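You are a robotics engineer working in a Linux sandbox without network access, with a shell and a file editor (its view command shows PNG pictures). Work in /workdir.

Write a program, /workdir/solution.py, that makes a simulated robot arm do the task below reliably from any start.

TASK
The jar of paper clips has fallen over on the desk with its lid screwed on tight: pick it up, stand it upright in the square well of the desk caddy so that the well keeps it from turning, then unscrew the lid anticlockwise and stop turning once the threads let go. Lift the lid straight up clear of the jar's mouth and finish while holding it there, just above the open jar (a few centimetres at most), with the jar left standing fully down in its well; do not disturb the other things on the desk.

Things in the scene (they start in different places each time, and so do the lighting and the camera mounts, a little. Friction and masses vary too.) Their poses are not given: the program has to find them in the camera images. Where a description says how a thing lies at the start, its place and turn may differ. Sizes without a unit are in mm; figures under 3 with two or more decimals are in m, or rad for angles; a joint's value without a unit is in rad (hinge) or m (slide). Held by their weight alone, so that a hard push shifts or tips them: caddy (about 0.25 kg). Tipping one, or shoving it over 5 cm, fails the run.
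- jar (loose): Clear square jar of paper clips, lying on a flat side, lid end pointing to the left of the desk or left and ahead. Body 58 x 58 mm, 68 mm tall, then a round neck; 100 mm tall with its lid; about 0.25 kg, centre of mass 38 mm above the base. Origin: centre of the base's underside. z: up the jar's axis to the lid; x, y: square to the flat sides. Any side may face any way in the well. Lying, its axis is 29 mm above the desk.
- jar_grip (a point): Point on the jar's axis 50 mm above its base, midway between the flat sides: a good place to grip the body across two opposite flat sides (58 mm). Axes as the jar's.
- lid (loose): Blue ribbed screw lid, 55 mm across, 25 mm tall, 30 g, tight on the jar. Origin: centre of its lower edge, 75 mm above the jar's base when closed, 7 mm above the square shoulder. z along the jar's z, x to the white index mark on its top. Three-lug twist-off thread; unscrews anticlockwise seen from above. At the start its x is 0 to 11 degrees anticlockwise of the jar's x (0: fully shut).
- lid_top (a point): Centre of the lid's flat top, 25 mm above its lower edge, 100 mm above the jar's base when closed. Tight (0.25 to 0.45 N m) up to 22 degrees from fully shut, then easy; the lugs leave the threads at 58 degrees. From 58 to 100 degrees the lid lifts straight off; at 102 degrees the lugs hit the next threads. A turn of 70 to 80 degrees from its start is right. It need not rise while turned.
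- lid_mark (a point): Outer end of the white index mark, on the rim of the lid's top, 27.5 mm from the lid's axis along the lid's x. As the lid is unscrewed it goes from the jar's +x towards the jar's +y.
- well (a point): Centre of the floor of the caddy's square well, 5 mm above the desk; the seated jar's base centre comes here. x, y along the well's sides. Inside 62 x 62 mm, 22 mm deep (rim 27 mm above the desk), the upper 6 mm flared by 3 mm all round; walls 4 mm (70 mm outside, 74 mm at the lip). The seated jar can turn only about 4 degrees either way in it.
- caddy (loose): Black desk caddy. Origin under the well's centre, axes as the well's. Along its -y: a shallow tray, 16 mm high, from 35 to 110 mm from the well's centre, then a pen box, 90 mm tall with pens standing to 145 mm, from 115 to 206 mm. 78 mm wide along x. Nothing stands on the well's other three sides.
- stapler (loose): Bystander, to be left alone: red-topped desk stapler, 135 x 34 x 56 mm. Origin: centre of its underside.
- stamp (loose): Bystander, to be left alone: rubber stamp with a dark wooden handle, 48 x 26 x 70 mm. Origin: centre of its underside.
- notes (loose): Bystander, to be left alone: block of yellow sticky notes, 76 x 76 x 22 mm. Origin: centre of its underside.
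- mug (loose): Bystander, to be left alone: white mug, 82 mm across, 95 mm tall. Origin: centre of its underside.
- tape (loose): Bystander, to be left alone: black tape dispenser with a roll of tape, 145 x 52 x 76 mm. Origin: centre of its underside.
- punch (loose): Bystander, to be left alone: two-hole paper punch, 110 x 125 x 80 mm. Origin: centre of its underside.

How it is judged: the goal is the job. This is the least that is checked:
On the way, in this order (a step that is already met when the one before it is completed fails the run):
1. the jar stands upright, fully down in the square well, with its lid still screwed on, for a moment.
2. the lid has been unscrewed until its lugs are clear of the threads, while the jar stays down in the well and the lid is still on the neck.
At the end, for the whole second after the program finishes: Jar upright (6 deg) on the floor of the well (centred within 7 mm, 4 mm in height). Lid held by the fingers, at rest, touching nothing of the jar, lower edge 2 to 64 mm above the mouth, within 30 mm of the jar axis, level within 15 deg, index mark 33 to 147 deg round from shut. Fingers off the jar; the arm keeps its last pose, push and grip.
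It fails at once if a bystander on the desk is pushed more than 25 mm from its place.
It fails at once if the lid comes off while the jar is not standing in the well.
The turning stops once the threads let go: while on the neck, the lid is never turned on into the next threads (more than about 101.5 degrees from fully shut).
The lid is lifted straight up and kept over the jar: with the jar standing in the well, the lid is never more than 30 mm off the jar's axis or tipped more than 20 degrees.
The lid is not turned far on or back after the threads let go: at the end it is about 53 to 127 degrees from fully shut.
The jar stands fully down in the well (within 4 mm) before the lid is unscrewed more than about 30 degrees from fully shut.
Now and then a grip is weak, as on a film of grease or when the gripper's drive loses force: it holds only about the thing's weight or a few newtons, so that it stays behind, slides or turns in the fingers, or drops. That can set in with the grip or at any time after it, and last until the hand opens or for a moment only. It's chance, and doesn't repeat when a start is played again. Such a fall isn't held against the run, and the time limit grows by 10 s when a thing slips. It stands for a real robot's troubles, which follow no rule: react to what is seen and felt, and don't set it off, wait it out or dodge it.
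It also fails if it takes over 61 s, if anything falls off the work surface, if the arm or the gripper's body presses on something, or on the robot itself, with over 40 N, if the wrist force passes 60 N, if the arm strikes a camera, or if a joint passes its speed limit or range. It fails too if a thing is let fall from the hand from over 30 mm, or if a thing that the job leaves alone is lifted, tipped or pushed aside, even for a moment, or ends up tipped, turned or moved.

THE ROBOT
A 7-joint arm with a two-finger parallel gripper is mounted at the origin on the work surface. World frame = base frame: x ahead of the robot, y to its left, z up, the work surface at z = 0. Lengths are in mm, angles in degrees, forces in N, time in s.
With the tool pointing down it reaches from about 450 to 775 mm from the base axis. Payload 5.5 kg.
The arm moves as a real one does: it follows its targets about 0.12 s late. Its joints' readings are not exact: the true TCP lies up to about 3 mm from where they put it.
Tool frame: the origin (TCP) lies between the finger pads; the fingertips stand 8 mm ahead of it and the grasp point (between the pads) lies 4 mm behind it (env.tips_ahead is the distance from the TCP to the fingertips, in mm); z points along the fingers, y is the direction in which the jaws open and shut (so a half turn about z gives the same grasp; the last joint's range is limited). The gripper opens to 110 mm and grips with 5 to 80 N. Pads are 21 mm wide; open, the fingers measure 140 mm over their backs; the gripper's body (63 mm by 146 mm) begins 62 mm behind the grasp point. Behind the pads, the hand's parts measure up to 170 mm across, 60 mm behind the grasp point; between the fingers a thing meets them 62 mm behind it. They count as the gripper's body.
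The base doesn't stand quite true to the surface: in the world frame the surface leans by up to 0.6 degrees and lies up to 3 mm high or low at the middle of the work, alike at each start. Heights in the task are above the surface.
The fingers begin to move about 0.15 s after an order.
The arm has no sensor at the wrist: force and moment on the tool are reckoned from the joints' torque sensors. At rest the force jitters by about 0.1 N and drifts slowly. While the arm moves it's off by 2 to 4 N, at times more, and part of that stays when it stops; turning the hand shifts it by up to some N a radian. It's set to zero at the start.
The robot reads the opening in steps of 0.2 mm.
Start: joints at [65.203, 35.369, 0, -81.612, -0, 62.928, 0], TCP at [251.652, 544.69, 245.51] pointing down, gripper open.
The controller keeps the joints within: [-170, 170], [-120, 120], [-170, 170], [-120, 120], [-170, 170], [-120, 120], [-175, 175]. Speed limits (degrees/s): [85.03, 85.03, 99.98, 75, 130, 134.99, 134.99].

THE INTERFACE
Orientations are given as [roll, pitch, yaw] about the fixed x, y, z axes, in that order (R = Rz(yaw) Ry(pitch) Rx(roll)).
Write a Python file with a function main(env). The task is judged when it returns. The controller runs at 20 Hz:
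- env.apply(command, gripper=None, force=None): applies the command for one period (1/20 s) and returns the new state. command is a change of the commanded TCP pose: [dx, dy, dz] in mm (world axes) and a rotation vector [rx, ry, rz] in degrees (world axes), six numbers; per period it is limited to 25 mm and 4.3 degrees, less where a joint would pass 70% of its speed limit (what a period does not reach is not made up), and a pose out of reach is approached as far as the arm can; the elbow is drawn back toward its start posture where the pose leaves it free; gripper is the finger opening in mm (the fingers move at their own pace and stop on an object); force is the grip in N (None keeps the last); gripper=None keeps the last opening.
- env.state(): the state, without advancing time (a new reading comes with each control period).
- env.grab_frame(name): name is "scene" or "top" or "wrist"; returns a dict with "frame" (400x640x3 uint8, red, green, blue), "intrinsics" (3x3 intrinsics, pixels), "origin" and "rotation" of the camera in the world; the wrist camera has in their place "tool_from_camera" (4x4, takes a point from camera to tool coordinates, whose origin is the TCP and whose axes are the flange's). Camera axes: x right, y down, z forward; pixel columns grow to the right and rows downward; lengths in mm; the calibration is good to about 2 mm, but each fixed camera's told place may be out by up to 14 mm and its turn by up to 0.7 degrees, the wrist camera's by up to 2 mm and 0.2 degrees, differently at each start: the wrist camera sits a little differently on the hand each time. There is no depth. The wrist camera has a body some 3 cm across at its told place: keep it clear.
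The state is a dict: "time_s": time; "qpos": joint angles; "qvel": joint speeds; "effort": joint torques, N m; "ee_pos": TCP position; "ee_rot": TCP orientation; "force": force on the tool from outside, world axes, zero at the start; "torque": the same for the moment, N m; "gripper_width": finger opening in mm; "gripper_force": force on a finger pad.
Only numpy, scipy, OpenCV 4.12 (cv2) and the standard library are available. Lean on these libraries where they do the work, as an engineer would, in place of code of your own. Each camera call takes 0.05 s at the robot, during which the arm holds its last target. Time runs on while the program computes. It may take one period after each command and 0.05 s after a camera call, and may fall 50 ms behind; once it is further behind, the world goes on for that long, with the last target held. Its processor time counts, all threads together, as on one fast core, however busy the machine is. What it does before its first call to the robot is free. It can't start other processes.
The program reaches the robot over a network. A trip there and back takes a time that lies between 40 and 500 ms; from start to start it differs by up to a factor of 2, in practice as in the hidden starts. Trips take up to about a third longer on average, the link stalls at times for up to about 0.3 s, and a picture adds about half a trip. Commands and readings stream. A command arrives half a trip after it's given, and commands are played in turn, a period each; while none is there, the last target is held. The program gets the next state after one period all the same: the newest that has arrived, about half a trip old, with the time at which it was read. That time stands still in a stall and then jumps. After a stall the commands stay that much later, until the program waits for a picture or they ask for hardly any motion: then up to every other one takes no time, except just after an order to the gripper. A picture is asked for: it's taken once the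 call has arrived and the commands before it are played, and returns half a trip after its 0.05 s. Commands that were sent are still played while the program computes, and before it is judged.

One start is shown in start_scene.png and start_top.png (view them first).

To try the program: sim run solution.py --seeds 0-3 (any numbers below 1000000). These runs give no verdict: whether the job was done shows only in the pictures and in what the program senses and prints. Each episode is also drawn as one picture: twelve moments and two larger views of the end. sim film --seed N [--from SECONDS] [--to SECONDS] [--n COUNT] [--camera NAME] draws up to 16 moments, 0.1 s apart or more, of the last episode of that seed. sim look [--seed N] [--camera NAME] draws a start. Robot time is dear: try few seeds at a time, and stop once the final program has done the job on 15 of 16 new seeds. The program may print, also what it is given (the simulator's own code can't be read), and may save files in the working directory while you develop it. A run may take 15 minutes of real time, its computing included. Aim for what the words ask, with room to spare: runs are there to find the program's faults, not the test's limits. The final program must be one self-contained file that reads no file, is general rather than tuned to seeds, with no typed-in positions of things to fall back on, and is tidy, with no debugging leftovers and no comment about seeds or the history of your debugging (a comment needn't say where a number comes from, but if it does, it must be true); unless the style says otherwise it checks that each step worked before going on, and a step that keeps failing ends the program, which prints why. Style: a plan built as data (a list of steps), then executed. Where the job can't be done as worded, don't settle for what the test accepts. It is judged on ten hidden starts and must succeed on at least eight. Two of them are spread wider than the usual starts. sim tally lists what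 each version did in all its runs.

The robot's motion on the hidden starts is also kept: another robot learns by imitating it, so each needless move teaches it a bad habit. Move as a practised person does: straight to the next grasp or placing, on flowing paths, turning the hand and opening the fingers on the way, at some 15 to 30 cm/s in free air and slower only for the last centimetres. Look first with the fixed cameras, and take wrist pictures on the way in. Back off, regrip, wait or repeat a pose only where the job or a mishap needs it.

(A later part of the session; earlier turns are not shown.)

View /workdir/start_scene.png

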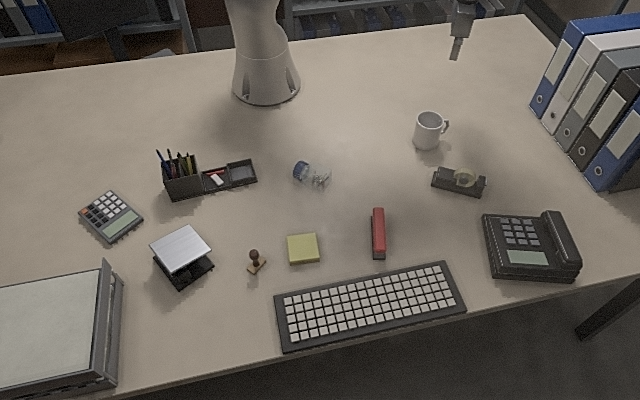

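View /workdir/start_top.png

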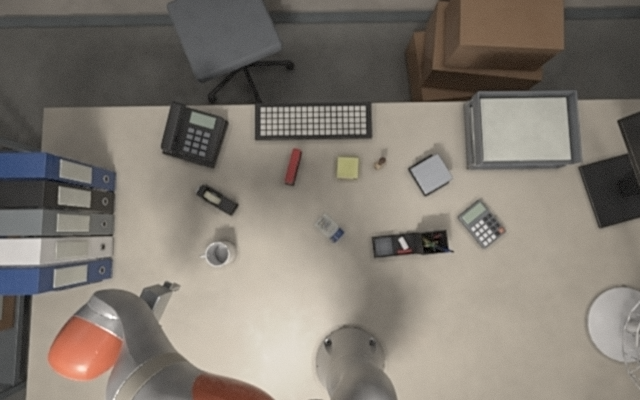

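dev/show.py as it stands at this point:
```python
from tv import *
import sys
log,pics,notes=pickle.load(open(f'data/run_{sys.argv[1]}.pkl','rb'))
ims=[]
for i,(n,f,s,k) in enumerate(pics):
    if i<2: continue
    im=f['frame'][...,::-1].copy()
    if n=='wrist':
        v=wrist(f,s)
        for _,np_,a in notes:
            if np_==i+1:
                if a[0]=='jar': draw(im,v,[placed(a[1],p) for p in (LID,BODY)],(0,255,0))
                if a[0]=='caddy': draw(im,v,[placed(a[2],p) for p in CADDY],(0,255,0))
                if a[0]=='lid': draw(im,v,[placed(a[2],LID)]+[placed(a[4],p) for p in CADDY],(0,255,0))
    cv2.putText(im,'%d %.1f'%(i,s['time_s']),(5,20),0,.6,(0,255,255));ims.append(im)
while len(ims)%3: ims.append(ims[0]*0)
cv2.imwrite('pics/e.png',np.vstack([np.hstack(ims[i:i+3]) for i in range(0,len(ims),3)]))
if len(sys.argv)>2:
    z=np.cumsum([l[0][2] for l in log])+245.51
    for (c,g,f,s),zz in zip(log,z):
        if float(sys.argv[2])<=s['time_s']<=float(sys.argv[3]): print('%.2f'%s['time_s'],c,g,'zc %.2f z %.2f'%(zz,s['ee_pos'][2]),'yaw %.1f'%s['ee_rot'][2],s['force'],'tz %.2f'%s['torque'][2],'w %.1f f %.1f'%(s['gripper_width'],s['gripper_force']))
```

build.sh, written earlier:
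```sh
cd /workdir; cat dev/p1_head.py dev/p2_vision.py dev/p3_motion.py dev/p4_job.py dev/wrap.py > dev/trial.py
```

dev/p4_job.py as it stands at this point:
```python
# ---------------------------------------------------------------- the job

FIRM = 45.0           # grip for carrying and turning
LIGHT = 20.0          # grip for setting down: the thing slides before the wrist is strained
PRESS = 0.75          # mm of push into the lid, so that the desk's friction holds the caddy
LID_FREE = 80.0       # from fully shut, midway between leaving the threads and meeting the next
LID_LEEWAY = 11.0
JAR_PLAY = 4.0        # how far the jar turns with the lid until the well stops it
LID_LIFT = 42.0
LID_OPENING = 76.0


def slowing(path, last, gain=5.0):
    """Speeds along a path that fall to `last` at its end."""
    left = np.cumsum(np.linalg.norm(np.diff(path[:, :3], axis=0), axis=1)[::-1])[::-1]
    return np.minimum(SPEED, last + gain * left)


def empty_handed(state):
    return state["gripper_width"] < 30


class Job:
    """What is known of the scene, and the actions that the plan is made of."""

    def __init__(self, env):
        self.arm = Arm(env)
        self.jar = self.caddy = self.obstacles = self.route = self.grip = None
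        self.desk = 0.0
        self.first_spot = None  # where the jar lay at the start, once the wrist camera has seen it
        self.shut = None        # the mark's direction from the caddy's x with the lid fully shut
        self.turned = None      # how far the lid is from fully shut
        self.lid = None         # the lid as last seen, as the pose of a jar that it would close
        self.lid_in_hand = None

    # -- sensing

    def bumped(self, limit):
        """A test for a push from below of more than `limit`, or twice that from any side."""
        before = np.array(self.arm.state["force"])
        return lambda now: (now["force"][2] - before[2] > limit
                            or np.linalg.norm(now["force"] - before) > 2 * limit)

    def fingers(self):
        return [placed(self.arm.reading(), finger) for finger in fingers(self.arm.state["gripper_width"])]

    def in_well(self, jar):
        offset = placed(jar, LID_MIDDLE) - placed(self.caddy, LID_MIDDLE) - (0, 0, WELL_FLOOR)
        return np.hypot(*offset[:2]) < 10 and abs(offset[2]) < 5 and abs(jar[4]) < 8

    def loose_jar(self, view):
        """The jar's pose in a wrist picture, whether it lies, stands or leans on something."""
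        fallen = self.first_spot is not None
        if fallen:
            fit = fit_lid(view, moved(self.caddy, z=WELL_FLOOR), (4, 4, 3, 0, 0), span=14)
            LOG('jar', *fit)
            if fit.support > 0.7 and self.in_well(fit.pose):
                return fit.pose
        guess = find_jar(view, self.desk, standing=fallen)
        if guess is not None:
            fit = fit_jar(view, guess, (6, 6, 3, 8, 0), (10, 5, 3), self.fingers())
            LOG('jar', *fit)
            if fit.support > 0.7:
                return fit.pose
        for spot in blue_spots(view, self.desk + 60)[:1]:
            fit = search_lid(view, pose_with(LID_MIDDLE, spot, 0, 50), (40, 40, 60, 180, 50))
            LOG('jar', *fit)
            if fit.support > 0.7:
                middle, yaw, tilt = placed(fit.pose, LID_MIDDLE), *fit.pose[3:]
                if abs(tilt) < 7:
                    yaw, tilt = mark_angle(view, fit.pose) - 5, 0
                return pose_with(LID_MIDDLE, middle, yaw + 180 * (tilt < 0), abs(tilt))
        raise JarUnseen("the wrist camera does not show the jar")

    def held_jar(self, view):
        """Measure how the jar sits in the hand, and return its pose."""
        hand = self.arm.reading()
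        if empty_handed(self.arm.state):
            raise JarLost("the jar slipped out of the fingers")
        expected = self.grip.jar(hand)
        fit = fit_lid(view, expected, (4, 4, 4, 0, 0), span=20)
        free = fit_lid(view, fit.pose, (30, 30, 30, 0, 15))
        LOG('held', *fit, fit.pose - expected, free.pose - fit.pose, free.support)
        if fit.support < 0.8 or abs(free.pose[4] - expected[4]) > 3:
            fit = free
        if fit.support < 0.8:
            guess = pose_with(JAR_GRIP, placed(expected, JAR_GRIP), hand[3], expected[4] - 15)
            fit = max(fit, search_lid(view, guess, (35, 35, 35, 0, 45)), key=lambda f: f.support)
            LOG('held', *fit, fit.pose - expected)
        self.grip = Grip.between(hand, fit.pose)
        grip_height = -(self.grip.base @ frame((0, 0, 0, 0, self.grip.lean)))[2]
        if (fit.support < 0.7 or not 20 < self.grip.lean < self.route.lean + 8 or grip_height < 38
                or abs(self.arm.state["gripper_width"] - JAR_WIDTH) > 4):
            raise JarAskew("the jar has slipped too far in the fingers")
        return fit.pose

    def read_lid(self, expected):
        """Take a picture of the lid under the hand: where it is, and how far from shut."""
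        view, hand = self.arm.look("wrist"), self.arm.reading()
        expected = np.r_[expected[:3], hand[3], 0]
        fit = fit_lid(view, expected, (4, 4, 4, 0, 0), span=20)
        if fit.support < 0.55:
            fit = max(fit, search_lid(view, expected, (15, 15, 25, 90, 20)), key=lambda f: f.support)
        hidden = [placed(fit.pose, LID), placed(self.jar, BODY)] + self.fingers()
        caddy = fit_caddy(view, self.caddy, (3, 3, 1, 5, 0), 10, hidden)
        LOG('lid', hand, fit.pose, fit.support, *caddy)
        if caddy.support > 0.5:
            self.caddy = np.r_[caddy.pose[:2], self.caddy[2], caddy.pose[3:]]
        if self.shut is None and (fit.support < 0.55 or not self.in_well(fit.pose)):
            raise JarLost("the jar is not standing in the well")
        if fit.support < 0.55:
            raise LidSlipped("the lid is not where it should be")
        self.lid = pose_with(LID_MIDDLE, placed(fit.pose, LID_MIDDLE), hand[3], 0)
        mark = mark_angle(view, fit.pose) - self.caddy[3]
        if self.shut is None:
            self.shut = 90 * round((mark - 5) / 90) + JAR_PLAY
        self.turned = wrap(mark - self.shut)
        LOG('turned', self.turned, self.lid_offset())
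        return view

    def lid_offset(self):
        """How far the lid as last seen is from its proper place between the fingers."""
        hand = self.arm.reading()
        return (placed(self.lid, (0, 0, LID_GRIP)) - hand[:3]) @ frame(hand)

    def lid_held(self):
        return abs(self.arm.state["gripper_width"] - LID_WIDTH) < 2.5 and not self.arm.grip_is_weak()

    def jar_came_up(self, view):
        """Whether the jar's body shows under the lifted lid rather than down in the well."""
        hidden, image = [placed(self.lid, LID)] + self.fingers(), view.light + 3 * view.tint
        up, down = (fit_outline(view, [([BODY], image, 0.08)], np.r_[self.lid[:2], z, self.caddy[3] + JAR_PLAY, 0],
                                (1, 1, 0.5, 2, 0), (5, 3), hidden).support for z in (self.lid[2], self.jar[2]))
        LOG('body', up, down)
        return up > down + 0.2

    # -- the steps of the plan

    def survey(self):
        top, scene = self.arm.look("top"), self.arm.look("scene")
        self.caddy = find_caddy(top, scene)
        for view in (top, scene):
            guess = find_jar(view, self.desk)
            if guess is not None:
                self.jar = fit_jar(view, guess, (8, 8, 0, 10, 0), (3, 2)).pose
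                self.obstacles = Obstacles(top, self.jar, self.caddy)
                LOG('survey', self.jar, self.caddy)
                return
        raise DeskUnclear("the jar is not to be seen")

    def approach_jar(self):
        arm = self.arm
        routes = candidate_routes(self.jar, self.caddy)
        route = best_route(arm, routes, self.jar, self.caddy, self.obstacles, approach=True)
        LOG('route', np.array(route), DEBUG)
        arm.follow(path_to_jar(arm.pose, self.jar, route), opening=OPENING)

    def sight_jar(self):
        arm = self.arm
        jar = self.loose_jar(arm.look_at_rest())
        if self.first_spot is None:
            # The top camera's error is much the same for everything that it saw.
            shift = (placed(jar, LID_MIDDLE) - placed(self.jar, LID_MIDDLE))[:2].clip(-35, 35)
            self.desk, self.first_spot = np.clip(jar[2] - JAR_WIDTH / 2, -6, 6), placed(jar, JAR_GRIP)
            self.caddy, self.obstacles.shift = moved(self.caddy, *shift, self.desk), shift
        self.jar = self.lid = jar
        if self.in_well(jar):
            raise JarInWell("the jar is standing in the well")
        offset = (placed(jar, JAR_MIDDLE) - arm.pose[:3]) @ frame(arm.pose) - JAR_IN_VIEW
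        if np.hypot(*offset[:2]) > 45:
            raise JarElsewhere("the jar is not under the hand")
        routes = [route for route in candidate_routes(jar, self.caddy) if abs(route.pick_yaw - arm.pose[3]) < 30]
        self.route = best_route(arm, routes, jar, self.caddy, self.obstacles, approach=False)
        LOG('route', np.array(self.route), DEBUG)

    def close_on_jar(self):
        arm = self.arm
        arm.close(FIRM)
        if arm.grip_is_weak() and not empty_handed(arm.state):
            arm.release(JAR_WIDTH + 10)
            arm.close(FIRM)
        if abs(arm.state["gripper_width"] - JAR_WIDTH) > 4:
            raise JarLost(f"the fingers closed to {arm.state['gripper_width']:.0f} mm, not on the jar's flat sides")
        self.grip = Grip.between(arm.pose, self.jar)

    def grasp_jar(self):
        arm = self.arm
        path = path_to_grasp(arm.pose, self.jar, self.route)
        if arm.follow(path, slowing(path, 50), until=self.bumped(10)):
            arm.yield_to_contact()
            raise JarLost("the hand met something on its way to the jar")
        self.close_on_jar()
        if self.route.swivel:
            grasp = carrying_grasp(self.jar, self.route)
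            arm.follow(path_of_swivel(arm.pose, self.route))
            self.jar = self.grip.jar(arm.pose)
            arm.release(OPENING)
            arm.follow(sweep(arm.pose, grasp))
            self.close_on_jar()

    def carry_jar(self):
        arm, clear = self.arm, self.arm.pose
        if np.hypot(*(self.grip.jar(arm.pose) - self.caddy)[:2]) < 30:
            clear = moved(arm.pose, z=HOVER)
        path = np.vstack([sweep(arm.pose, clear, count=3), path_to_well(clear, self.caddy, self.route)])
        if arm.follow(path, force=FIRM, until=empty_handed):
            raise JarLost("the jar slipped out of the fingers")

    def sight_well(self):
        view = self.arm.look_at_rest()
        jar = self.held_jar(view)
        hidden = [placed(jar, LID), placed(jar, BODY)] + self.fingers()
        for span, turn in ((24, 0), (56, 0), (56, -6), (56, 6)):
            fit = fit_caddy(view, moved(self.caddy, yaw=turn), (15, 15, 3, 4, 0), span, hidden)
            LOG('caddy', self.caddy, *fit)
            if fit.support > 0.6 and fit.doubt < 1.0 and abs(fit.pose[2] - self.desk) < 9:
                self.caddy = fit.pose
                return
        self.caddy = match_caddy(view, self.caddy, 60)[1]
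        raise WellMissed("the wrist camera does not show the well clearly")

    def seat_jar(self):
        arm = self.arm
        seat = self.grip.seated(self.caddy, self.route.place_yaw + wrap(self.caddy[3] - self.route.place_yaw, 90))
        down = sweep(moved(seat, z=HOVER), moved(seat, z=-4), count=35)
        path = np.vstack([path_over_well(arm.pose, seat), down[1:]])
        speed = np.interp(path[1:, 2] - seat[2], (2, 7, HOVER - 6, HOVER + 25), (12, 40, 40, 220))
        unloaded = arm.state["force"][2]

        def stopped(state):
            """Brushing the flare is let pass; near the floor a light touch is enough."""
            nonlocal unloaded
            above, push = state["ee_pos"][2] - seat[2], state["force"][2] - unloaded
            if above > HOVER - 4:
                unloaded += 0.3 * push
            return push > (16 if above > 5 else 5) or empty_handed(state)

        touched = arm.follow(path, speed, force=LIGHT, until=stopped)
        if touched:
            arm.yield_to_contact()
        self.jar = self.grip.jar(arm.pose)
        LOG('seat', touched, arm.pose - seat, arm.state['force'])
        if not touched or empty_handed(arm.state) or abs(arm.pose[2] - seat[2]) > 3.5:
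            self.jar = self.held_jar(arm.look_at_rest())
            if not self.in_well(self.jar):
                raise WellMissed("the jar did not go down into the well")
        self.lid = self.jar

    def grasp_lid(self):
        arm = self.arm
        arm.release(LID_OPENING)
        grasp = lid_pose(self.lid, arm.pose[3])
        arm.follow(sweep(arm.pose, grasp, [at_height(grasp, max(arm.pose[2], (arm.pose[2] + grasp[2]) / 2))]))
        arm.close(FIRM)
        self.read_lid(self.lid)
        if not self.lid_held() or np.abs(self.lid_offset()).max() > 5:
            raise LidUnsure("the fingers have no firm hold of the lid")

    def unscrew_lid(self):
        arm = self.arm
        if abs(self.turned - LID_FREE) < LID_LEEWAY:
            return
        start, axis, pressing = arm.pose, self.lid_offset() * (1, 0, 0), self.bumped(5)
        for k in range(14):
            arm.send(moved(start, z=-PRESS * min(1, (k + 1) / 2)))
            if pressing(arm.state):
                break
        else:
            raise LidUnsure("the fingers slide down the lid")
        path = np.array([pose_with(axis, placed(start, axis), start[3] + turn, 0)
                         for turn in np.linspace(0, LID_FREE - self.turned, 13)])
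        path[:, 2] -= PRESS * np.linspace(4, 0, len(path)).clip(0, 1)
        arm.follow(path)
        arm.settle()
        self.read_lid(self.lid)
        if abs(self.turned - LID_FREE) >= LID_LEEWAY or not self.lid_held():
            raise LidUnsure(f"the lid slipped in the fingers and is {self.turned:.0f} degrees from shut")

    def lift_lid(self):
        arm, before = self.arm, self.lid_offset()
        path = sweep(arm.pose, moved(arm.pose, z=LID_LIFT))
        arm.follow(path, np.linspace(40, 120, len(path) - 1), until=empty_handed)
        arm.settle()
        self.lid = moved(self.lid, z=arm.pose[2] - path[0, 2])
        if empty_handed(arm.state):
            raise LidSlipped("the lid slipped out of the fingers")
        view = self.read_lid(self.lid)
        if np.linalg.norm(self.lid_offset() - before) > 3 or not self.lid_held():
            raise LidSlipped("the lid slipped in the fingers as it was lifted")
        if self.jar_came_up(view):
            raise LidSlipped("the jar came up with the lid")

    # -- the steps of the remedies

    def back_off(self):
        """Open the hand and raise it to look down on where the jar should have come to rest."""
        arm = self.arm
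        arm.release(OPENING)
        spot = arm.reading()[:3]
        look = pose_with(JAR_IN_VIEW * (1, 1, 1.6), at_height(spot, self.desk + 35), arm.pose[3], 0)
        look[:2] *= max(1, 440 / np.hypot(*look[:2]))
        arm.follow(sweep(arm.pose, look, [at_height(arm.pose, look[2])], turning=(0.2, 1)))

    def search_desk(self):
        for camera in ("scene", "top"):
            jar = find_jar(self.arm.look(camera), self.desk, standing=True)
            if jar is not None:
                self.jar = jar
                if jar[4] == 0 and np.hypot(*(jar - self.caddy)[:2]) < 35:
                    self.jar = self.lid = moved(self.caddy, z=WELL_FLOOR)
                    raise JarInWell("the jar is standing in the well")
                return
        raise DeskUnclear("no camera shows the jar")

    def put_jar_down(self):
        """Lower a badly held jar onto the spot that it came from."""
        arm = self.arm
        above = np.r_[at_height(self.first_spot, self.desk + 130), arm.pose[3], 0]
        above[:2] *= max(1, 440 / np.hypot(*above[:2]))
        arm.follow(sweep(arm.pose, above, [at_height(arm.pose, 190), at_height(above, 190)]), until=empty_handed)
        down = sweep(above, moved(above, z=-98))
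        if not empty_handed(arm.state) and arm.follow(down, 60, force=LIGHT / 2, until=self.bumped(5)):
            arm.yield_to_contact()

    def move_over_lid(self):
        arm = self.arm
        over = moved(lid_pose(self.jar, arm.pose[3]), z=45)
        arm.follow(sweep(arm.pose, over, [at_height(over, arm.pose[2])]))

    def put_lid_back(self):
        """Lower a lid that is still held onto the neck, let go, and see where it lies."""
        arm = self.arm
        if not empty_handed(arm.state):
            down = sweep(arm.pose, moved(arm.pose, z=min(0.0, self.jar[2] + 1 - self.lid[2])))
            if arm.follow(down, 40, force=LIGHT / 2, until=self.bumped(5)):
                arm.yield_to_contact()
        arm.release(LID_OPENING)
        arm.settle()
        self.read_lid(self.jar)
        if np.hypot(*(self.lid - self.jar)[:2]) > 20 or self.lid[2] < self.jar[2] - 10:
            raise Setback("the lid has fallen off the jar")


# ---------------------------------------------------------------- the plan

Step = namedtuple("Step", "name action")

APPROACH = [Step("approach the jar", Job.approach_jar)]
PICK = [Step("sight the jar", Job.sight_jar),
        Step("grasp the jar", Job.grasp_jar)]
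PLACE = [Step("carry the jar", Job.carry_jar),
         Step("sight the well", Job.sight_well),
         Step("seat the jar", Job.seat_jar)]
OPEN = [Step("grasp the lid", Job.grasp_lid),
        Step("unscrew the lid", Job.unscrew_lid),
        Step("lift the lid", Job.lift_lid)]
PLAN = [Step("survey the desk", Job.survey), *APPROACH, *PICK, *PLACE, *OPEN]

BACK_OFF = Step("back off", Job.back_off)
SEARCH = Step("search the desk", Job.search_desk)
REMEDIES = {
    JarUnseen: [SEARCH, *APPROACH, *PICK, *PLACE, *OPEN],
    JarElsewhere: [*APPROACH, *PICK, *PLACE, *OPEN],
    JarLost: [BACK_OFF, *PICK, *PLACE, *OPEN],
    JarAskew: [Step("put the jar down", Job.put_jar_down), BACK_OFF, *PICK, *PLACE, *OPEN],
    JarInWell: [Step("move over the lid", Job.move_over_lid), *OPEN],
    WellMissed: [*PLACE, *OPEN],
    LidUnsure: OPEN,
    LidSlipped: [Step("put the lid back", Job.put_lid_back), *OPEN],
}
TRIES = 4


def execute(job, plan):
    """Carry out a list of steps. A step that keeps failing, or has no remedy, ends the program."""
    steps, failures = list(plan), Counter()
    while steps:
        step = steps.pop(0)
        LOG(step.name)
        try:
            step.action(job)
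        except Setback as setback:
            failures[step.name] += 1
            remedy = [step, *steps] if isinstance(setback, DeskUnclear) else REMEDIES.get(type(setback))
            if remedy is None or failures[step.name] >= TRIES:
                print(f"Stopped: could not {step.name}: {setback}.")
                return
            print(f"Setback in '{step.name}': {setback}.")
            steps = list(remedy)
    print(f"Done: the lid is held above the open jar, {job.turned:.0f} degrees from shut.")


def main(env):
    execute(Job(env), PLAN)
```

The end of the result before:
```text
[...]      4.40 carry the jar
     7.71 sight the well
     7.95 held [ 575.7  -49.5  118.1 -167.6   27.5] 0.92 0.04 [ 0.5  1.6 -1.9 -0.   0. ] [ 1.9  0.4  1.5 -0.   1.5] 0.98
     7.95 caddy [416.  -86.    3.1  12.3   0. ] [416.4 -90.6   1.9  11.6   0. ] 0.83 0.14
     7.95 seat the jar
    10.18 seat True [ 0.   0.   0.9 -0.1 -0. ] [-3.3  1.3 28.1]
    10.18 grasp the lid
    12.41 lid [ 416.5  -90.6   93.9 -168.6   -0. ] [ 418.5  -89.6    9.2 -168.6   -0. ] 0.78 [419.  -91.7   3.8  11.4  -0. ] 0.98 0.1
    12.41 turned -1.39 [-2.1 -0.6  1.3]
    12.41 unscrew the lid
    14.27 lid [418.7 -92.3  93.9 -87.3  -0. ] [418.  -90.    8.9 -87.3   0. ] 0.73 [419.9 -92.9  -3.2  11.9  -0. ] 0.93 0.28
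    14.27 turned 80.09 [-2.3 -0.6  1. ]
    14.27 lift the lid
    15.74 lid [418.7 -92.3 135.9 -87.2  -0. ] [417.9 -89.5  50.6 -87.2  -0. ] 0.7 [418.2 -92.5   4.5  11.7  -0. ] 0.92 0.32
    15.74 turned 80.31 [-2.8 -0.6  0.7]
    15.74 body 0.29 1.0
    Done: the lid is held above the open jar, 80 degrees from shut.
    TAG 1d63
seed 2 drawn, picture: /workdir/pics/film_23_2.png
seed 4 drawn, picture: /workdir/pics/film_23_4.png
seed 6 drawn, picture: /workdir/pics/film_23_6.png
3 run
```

View /workdir/pics/film_23_4.png

```bash
cd /workdir; python3 dev/show.py 548a 10.3 13.7 | awk 'NR<26||NR>55'; sed -i 's/(3, 3, 1, 5, 0), 10, hidden/(3, 3, 0, 5, 0), 10, hidden/' dev/p4_job.py; cat > dev/brief.sh <<'E'
grep -vE "^ +[0-9.]+ (survey|approach|sight|grasp|carry|seat the|unscrew|lift the)|printed|drawn" | cut -c1-190
E
sh dev/build.sh; sim run dev/trial.py --seeds 0,1,5,7,8,9 | sh dev/brief.sh
```

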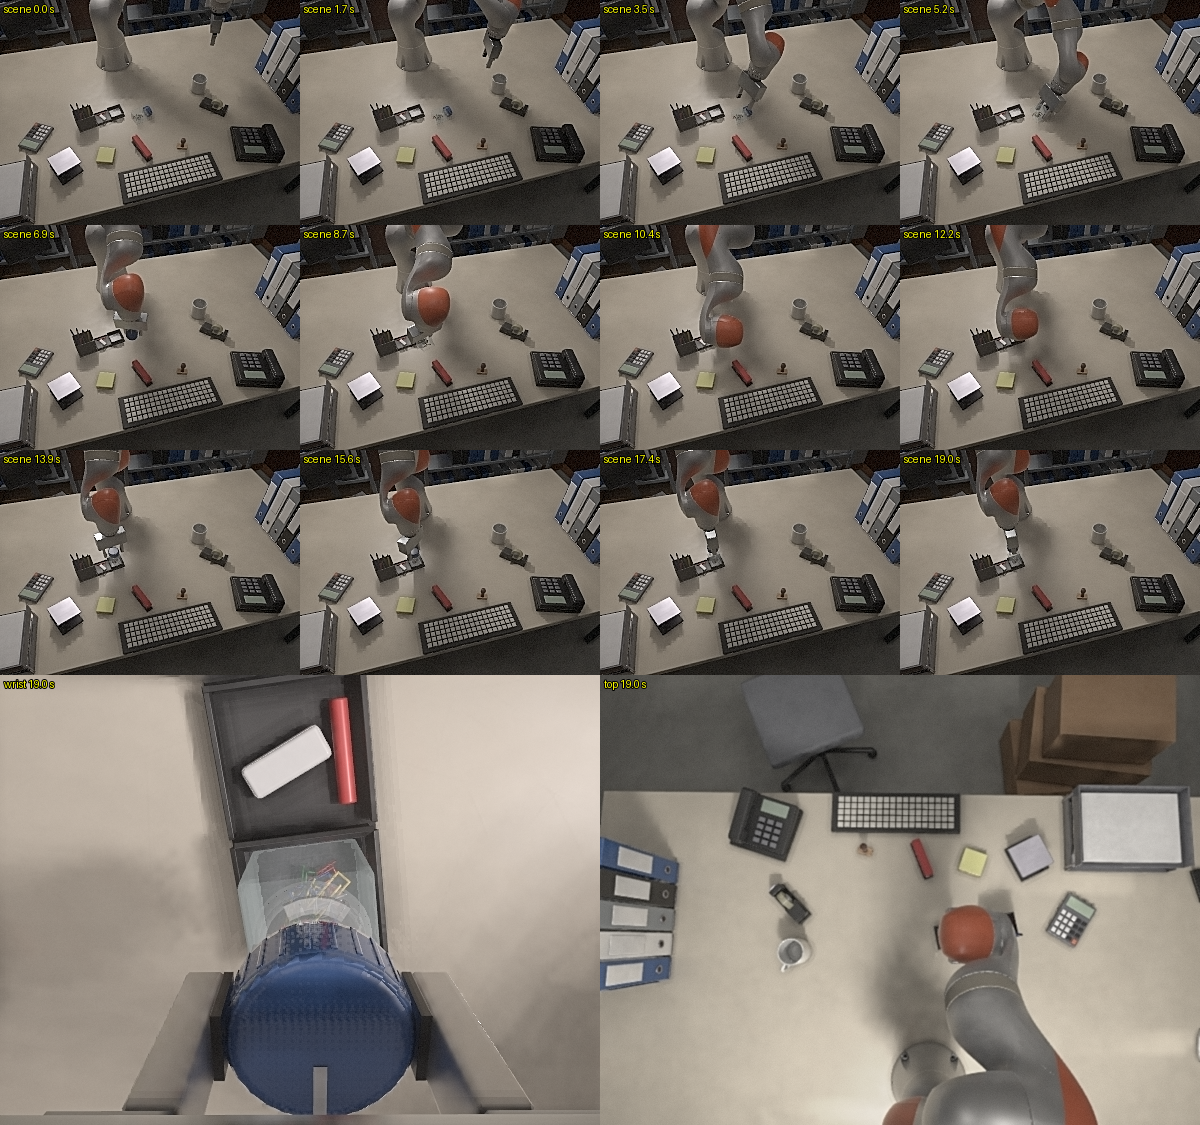

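```text
10.31 [-2.8 -0.6 -5.  -0.2  0.8  0. ] None zc 93.33 z 110.77 yaw 10.6 [ 7.8  1.1 -5.2] tz 0.33 w 57.8 f 20.0
10.37 [-1.7 -0.3 -4.3 -0.1  0.4  0. ] None zc 89.01 z 104.28 yaw 10.6 [ 7.2  1.1 -5.5] tz 0.32 w 57.8 f 20.0
10.41 [-0.9 -0.2 -3.7 -0.   0.1  0. ] None zc 85.35 z 99.82 yaw 10.7 [ 6.2  0.6 -5.6] tz 0.33 w 57.8 f 20.0
10.46 [-0.4 -0.1 -3.1  0.   0.   0. ] None zc 82.27 z 94.83 yaw 10.7 [ 7.4  1.7 -5.1] tz 0.25 w 57.8 f 20.0
10.52 [-0.1 -0.  -2.6  0.   0.   0. ] None zc 79.64 z 89.73 yaw 10.7 [ 7.   2.4 -6. ] tz 0.10 w 57.8 f 20.0
10.56 [-0.  -0.  -2.4  0.   0.   0. ] None zc 77.25 z 86.59 yaw 10.7 [ 7.9  2.2 -7.4] tz 0.16 w 57.8 f 20.0
10.62 [ 0.   0.  -2.2  0.   0.   0. ] None zc 75.10 z 82.84 yaw 10.7 [ 7.5  2.3 -5.8] tz 0.14 w 57.8 f 20.0
10.66 [ 0.  0. -2.  0.  0.  0.] None zc 73.08 z 80.53 yaw 10.7 [ 8.   2.  -6.2] tz 0.21 w 57.8 f 20.0
10.72 [ 0.  0. -2.  0.  0.  0.] None zc 71.08 z 77.64 yaw 10.7 [ 7.1  1.4 -6.4] tz 0.23 w 57.8 f 20.0
10.77 [ 0.  0. -2.  0.  0.  0.] None zc 69.08 z 75.41 yaw 10.7 [ 6.4  1.6 -5.9] tz 0.16 w 57.8 f 20.0
10.80 [ 0.  0. -2.  0.  0.  0.] None zc 67.10 z 73.99 yaw 10.7 [ 7.6  1.2 -5.4] tz 0.28 w 57.8 f 20.0
10.87 [ 0.   0.  -1.9  0.   0.   0. ] None zc 65.20 z 71.26 yaw 10.7 [ 7.1  2.2 -4.8] tz 0.15 w 57.8 f 20.0
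10.91 [ 0.   0.  -1.8  0.   0.   0. ] None zc 63.44 z 69.59 yaw 10.7 [ 7.3  2.9 -4.5] tz 0.05 w 57.8 f 20.0
10.96 [ 0.   0.  -1.6  0.   0.   0. ] None zc 61.85 z 67.62 yaw 10.7 [ 8.2  2.7 -5.2] tz 0.13 w 57.8 f 20.0
11.02 [ 0.   0.  -1.4  0.   0.   0. ] None zc 60.46 z 65.41 yaw 10.7 [ 7.9  1.7 -5.1] tz 0.24 w 57.8 f 20.0
11.06 [ 0.   0.  -1.2  0.   0.   0. ] None zc 59.27 z 63.95 yaw 10.7 [ 8.1  1.7 -5.1] tz 0.28 w 57.8 f 20.0
11.11 [ 0.  0. -1.  0.  0.  0.] None zc 58.27 z 62.32 yaw 10.7 [ 7.7  1.7 -5.4] tz 0.22 w 57.8 f 20.0
11.17 [ 0.   0.  -0.8  0.   0.   0. ] None zc 57.46 z 60.67 yaw 10.7 [ 7.6  2.3 -4.8] tz 0.12 w 57.8 f 20.0
11.22 [ 0.   0.  -0.7  0.   0.   0. ] None zc 56.76 z 59.45 yaw 10.7 [ 7.1  1.6 -4.4] tz 0.18 w 57.8 f 20.0
11.26 [ 0.   0.  -0.6  0.   0.   0. ] None zc 56.13 z 58.58 yaw 10.7 [ 6.9  2.4 -4.7] tz 0.08 w 57.8 f 20.0
11.31 [ 0.   0.  -0.6  0.   0.   0. ] None zc 55.53 z 57.70 yaw 10.7 [ 7.1  2.3 -4.9] tz 0.08 w 57.8 f 20.0
11.37 [ 0.   0.  -0.6  0.   0.   0. ] None zc 54.93 z 56.83 yaw 10.7 [5.2 2.6 4.2] tz 0.03 w 57.8 f 20.0
11.42 [ 0.  0.  2.  0. -0.  0.] None zc 56.95 z 56.67 yaw 10.7 [ 7.8  4.9 19.5] tz -0.05 w 57.8 f 20.0
11.47 [0. 0. 0. 0. 0. 0.] 76.0 zc 56.95 z 56.60 yaw 10.7 [ 9.5  4.5 27.1] tz 0.05 w 57.8 f 20.0
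11.51 [0. 0. 0. 0. 0. 0.] None zc 56.95 z 56.75 yaw 10.7 [ 5.5  3.7 11.7] tz -0.06 w 57.8 f 20.0
13.07 [0. 0. 0. 0. 0. 0.] None zc 93.21 z 92.60 yaw 10.7 [ 5.9  1.9 -0. ] tz 0.19 w 76.0 f 0.0
13.12 [0. 0. 0. 0. 0. 0.] None zc 93.21 z 92.97 yaw 10.7 [6.6 1.9 0.1] tz 0.21 w 76.0 f 0.0
13.15 [0. 0. 0. 0. 0. 0.] None zc 93.21 z 93.10 yaw 10.7 [6.8 2.2 0.2] tz 0.20 w 76.0 f 0.0
13.22 [0. 0. 0. 0. 0. 0.] None zc 93.21 z 93.22 yaw 10.7 [7.2 2.4 0.5] tz 0.21 w 69.2 f 0.0
13.26 [0. 0. 0. 0. 0. 0.] None zc 93.21 z 93.22 yaw 10.7 [7.2 2.7 0.4] tz 0.21 w 56.1 f 0.4
13.32 [0. 0. 0. 0. 0. 0.] None zc 93.21 z 93.22 yaw 10.7 [7.5 2.5 0.8] tz 0.21 w 55.2 f 45.0
13.37 [0. 0. 0. 0. 0. 0.] None zc 93.21 z 93.22 yaw 10.7 [7.4 2.5 0.6] tz 0.21 w 55.2 f 45.0
13.60 [0. 0. 0. 0. 0. 0.] 76.0 zc 93.21 z 93.21 yaw 10.7 [7.4 2.6 0.7] tz 0.21 w 54.9 f 0.8
13.64 [0. 0. 0. 0. 0. 0.] None zc 93.21 z 93.21 yaw 10.7 [7.5 2.7 0.6] tz 0.20 w 54.9 f 0.7
13.69 [0. 0. 0. 0. 0. 0.] None zc 93.21 z 93.22 yaw 10.7 [7.6 2.5 0.5] tz 0.21 w 54.9 f 0.7
seed 0: ran (17.32 s, 0.57 s of it while the program computed)
  peaks (forces smoothed over 0.04 s; joint_speed as a share of its limit): {'wrist_N': 17.82, 'joint_speed': 0.62}
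     0.21 route [  70.  166.    0. -108.  130.] {'cost': 10.1, 'T': 8.5, 'room': 7.7, 'gap': 20.5, 'n': 54.0, 'm': 8.0}
     2.58 jar [506.  217.7  30.8 164.2  90. ] 0.93 0.11
     2.58 route [  75.   164.2    0.  -108.   130. ] {'cost': 8.8, 'T': 7.0, 'room': 8.4, 'gap': 21.9, 'n': 54.0, 'm': 7.0}
     8.07 held [ 515.3  214.2   59.  -107.9   41.3] 0.93 0.04 [-1.7  1.3  1.8 -0.  -0. ] [-0.1 -0.4 -0.5 -0.  -0.3] 0.98
     8.07 caddy [459.   34.5   1.8 -18.   -0. ] [458.1  35.1   2.9 -17.4  -0. ] 1.0 0.15
    10.57 seat True [-0.  -0.  -0.6 -0.1 -0. ] [  2.2 -12.1  21.2]
    12.87 lid [ 458.1   35.2   93.3 -107.6   -0. ] [ 458.3   37.8    9.6 -107.6    0. ] 0.7 [459.1  34.8   2.9 -17.5  -0. ] 0.96 2.87
    12.87 turned -2.53 [-2.6 -0.6  2.3]
    14.81 lid [461.1  36.5  93.3 -25.1  -0. ] [458.   36.7  10.1 -25.1  -0. ] 0.72 [457.7  34.8   2.9 -16.8   0. ] 0.97 0.08
    14.81 turned 76.81 [-2.9 -1.1  2.7]
    15.93 lid [461.2  36.5 135.2 -25.   -0. ] [457.9  37.2  51.2 -25.   -0. ] 0.77 [457.9  34.8   2.9 -17.2   0. ] 0.91 0.09
    15.93 turned 78.18 [-3.4 -0.8  2. ]
    15.93 body 0.21 0.93
    Done: the lid is held above the open jar, 78 degrees from shut.
    TAG 5354
seed 1: ran (17.25 s, 0.56 s of it while the program computed)
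  peaks (forces smoothed over 0.04 s; joint_speed as a share of its limit): {'wrist_N': 12.93, 'joint_speed': 0.61}
     0.24 route [ 65.  176.9   0.  -87.9 130. ] {'cost': 13.6, 'T': 8.6, 'room': 7.5, 'gap': 14.8, 'n': 54.0, 'm': 11.0}
     2.58 jar [468.2 315.5  31.4 174.4  90. ] 0.83 0.13
     2.58 route [ 70.  174.4   0.  -87.9 130. ] {'cost': 13.6, 'T': 7.1, 'room': 8.1, 'gap': 14.0, 'n': 54.0, 'm': 9.0}
     7.94 held [582.7 -38.6  62.3 -87.7  38.5] 0.98 0.04 [ 1.1  0.3  0.2  0.  -0. ] [-0.  -1.8 -2.1  0.  -1.5] 0.93
     7.94 caddy [ 588.5 -220.8    2.4    2.1   -0. ] [ 591.7 -222.     2.3    0.7   -0. ] 0.97 0.15
    10.50 seat True [ 0.1 -0.2 -1.9 -0.1 -0. ] [-6.6  7.4  7.7]
    12.84 lid [ 591.9 -222.2   91.5  -89.4   -0. ] [ 593.3 -220.3    7.4  -89.4    0. ] 0.72 [ 593.3 -222.     2.3    0.7    0. ] 0.97 3.01
    12.84 turned -1.72 [-1.9  1.4  1.9]
    14.68 lid [ 593.7 -220.6   91.5   -7.8   -0. ] [ 591.2 -219.2    6.7   -7.8   -0. ] 0.76 [ 590.6 -220.4    2.3    1.3    0. ] 0.88 0.07
    14.68 turned 76.69 [-2.7  1.1  1.2]
    15.87 lid [ 593.8 -220.6  133.5   -7.7   -0. ] [ 591.1 -219.    48.7   -7.7   -0. ] 0.81 [ 590.7 -220.2    2.3    1.1    0. ] 0.57 0.07
    15.87 turned 76.87 [-2.8  1.2  1.2]
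    15.87 body 0.25 0.95
    Done: the lid is held above the open jar, 77 degrees from shut.
    TAG 815d
seed 5: ran (16.66 s, 0.58 s of it while the program computed)
  peaks (forces smoothed over 0.04 s; joint_speed as a share of its limit): {'wrist_N': 32.56, 'joint_speed': 0.61}
     0.38 route [ 50.  -72.3   0.  -99.  130. ] {'cost': 6.3, 'T': 6.0, 'room': 18.1, 'gap': 19.7, 'n': 54.0, 'm': 22.0}
     3.17 jar [431.  372.5  29.5 287.4  90. ] 0.86 0.13
     3.17 route [ 50.  -72.6   0.  -99.  130. ] {'cost': 4.5, 'T': 4.3, 'room': 18.0, 'gap': 20.2, 'n': 54.0, 'm': 21.0}
     6.56 held [571.2  73.9  76.6 -99.   27.5] 0.98 0.03 [-0.1  0.6 -0.5 -0.  -0. ] [-0.2 -1.2 -0.8  0.  -0.9] 0.94
     6.56 caddy [546.9 -81.    0.5  -9.   -0. ] [548.8 -83.8   2.6  -9.6  -0. ] 0.95 0.11
     8.93 seat True [ 0.  -0.1 -0.8 -0.  -0. ] [-0.3  1.3 17.3]
    11.18 lid [549.  -84.   92.9 -99.7  -0. ] [548.8 -82.3   7.3 -99.7  -0. ] 0.74 [550.  -84.    2.6  -9.8  -0. ] 0.96 2.97
    11.18 turned -3.23 [-1.6 -0.5  0.4]
    Setback in 'grasp the lid': the fingers have no firm hold of the lid.
    12.32 lid [548.9 -82.4  93.4 -99.7  -0. ] [548.4 -82.2   7.3 -99.7  -0. ] 0.72 [549.9 -84.    2.6  -9.8  -0. ] 0.97 2.97
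    12.32 turned -3.23 [-0.1 -0.5 -0.1]
    14.14 lid [549.1 -82.3  93.4 -16.6  -0. ] [548.3 -82.7   6.8 -16.6  -0. ] 0.77 [550.7 -82.7   2.6  -8.7  -0. ] 0.62 0.13
    14.14 turned 77.73 [-0.6 -0.6 -0.6]
    15.26 lid [549.  -82.3 135.2 -16.4  -0. ] [547.9 -82.7  48.3 -16.4  -0. ] 0.79 [550.9 -82.9   2.6  -9.2  -0. ] 0.49 0.08
    15.26 turned 77.73 [-1.  -0.7 -0.9]
    15.26 body 0.25 0.82
    Done: the lid is held above the open jar, 78 degrees from shut.
    TAG 2a81
seed 7: ran (15.79 s, 0.55 s of it while the program computed)
  peaks (forces smoothed over 0.04 s; joint_speed as a share of its limit): {'wrist_N': 24.97, 'joint_speed': 0.61}
     0.22 route [ 55.    7.6   0.  -98.6 130. ] {'cost': 7.0, 'T': 6.8, 'room': 19.8, 'gap': 20.8, 'n': 54.0, 'm': 12.0}
     2.77 jar [499.4 307.5  29.7  17.   90. ] 0.89 0.12
     2.77 route [ 60.   17.    0.  -98.6 130. ] {'cost': 5.6, 'T': 5.3, 'room': 25.4, 'gap': 21.6, 'n': 54.0, 'm': 12.0}
     6.70 held [599.7 -28.6  69.3 -98.5  33. ] 0.99 0.04 [ 1.   1.6  0.2  0.  -0. ] [ 0. -0.  0.  0. -0.] 0.99
     6.70 caddy [ 573.6 -198.1    0.7   -8.6   -0. ] [ 573.1 -209.8    2.9   -7.9   -0. ] 0.98 0.15
     9.10 seat True [ 0.1 -0.2 -1.2 -0.1 -0.1] [-6.   6.6 20. ]
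    11.13 lid [ 573.3 -210.1   92.8  -98.    -0. ] [ 573.8 -210.1    8.6  -98.    -0. ] 0.79 [ 574.5 -210.     2.9   -8.3   -0. ] 0.94 2.98
    11.13 turned 0.31 [-0.2  0.4  1.7]
    13.28 lid [ 573.5 -210.    92.8  -18.4   -0. ] [ 572.8 -209.4    8.   -18.4   -0. ] 0.89 [ 573.6 -209.4    2.9   -8.    -0. ] 0.98 0.07
    13.28 turned 79.98 [-0.8  0.4  1.1]
    14.41 lid [ 573.5 -210.   134.7  -18.4   -0. ] [ 572.8 -209.3   49.8  -18.4   -0. ] 0.87 [ 573.5 -209.3    2.9   -7.9   -0. ] 0.98 0.08
    14.41 turned 79.95 [-0.9  0.4  1.1]
    14.41 body 0.41 0.99
    Done: the lid is held above the open jar, 80 degrees from shut.
    TAG 56b2
seed 8: ran (17.61 s, 0.58 s of it while the program computed)
  peaks (forces smoothed over 0.04 s; joint_speed as a share of its limit): {'wrist_N': 29.07, 'joint_speed': 0.61}
     0.28 route [ 75.   60.1   0.  -98.  210. ] {'cost': 9.4, 'T': 7.6, 'room': 9.6, 'gap': 20.5, 'n': 54.0, 'm': 30.0}
     3.26 jar [455.3 149.8  29.6  65.3  90. ] 0.74 0.14
     3.26 route [ 75.   65.3   0.  -98.  210. ] {'cost': 7.8, 'T': 6.1, 'room': 8.9, 'gap': 21.0, 'n': 54.0, 'm': 30.0}
     7.62 held [497.5 114.1  56.7 -97.9  41.3] 0.98 0.04 [0.3 1.4 0.6 0.  0. ] [0.1 0.5 0.6 0.  0.5] 0.99
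     7.62 caddy [471.1 -73.2   0.6  -8.    0. ] [475.2 -86.3   2.9  -8.9   0. ] 0.98 0.2
    10.32 seat True [-0.  -0.1 -1.3 -0.1 -0. ] [ 2.3 14.9 13.5]
    13.15 lid [475.3 -86.4  92.6 -99.   -0. ] [476.5 -84.6   7.9 -99.    0. ] 0.84 [477.5 -86.7   2.9  -9.2   0. ] 0.91 2.97
    13.15 turned 0.17 [-1.9  0.9  1.3]
    15.04 lid [477.4 -85.1  92.7 -19.2  -0. ] [475.9 -83.8   8.1 -19.2  -0. ] 0.76 [475.6 -85.8   2.9  -8.5   0. ] 0.9 0.08
    15.04 turned 78.55 [-1.8  0.7  1.5]
    16.21 lid [477.4 -85.1 134.5 -19.2  -0. ] [475.3 -83.6  49.5 -19.2  -0. ] 0.75 [475.7 -86.    2.9  -8.8   0. ] 0.73 0.09
    16.21 turned 78.77 [-2.5  0.8  1. ]
    16.21 body 0.38 0.97
    Done: the lid is held above the open jar, 79 degrees from shut.
    TAG 2b19
seed 9: ran (18.09 s, 0.56 s of it while the program computed)
  peaks (forces smoothed over 0.04 s; joint_speed as a share of its limit): {'wrist_N': 17.81, 'joint_speed': 0.61}
     0.27 route [  75.   -44.1    0.  -105.1  130. ] {'cost': 8.6, 'T': 6.5, 'room': 26.0, 'gap': 18.7, 'n': 54.0, 'm': 18.0}
     3.23 jar [533.1 139.6  28.4 323.   90. ] 0.74 0.14
     3.23 route [  75.   -37.     0.  -105.1  130. ] {'cost': 6.8, 'T': 4.7, 'room': 29.1, 'gap': 18.4, 'n': 54.0, 'm': 18.0}
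     6.44 held [ 579.4  124.4   56.8 -105.1   41.3] 0.96 0.04 [-1.5  2.3  1.9 -0.  -0. ] [ 0.  -0.1  0.  -0.  -0.1] 0.95
     6.44 caddy [532.  -59.2  -0.6 -15.1  -0. ] [527.  -65.    3.7 -15.4  -0. ] 0.97 0.17
     9.10 seat True [ 0.   0.  -1.3 -0.  -0. ] [-4.4  5.5 12.6]
    11.42 lid [ 527.   -65.    93.4 -105.4   -0. ] [ 527.   -62.     8.  -105.4    0. ] 0.71 [528.  -65.2   3.7 -15.3  -0. ] 0.96 2.9
    11.42 turned -1.68 [-2.8 -0.8  0.6]
    Setback in 'unscrew the lid': the fingers slide down the lid.
    13.54 lid [ 527.   -62.1   94.1 -105.4   -0. ] [ 526.2  -61.8    7.7 -105.4   -0. ] 0.79 [527.9 -65.2   3.7 -15.3  -0. ] 0.95 2.9
    13.54 turned -1.69 [-0.  -0.9 -0.5]
    15.53 lid [527.1 -62.1  94.2 -23.8  -0. ] [526.  -62.7   7.1 -23.8  -0. ] 0.8 [528.4 -65.5   3.7 -15.   -0. ] 0.71 0.08
    15.53 turned 78.95 [-0.7 -1.  -1.1]
    16.69 lid [527.1 -62.  136.  -23.7  -0. ] [525.8 -62.6  48.8 -23.7  -0. ] 0.8 [528.5 -65.5   3.7 -15.1  -0. ] 0.51 0.09
    16.69 turned 79.06 [-1.  -1.  -1.3]
    16.69 body 0.32 0.85
    Done: the lid is held above the open jar, 79 degrees from shut.
    TAG 741d
6 run
```

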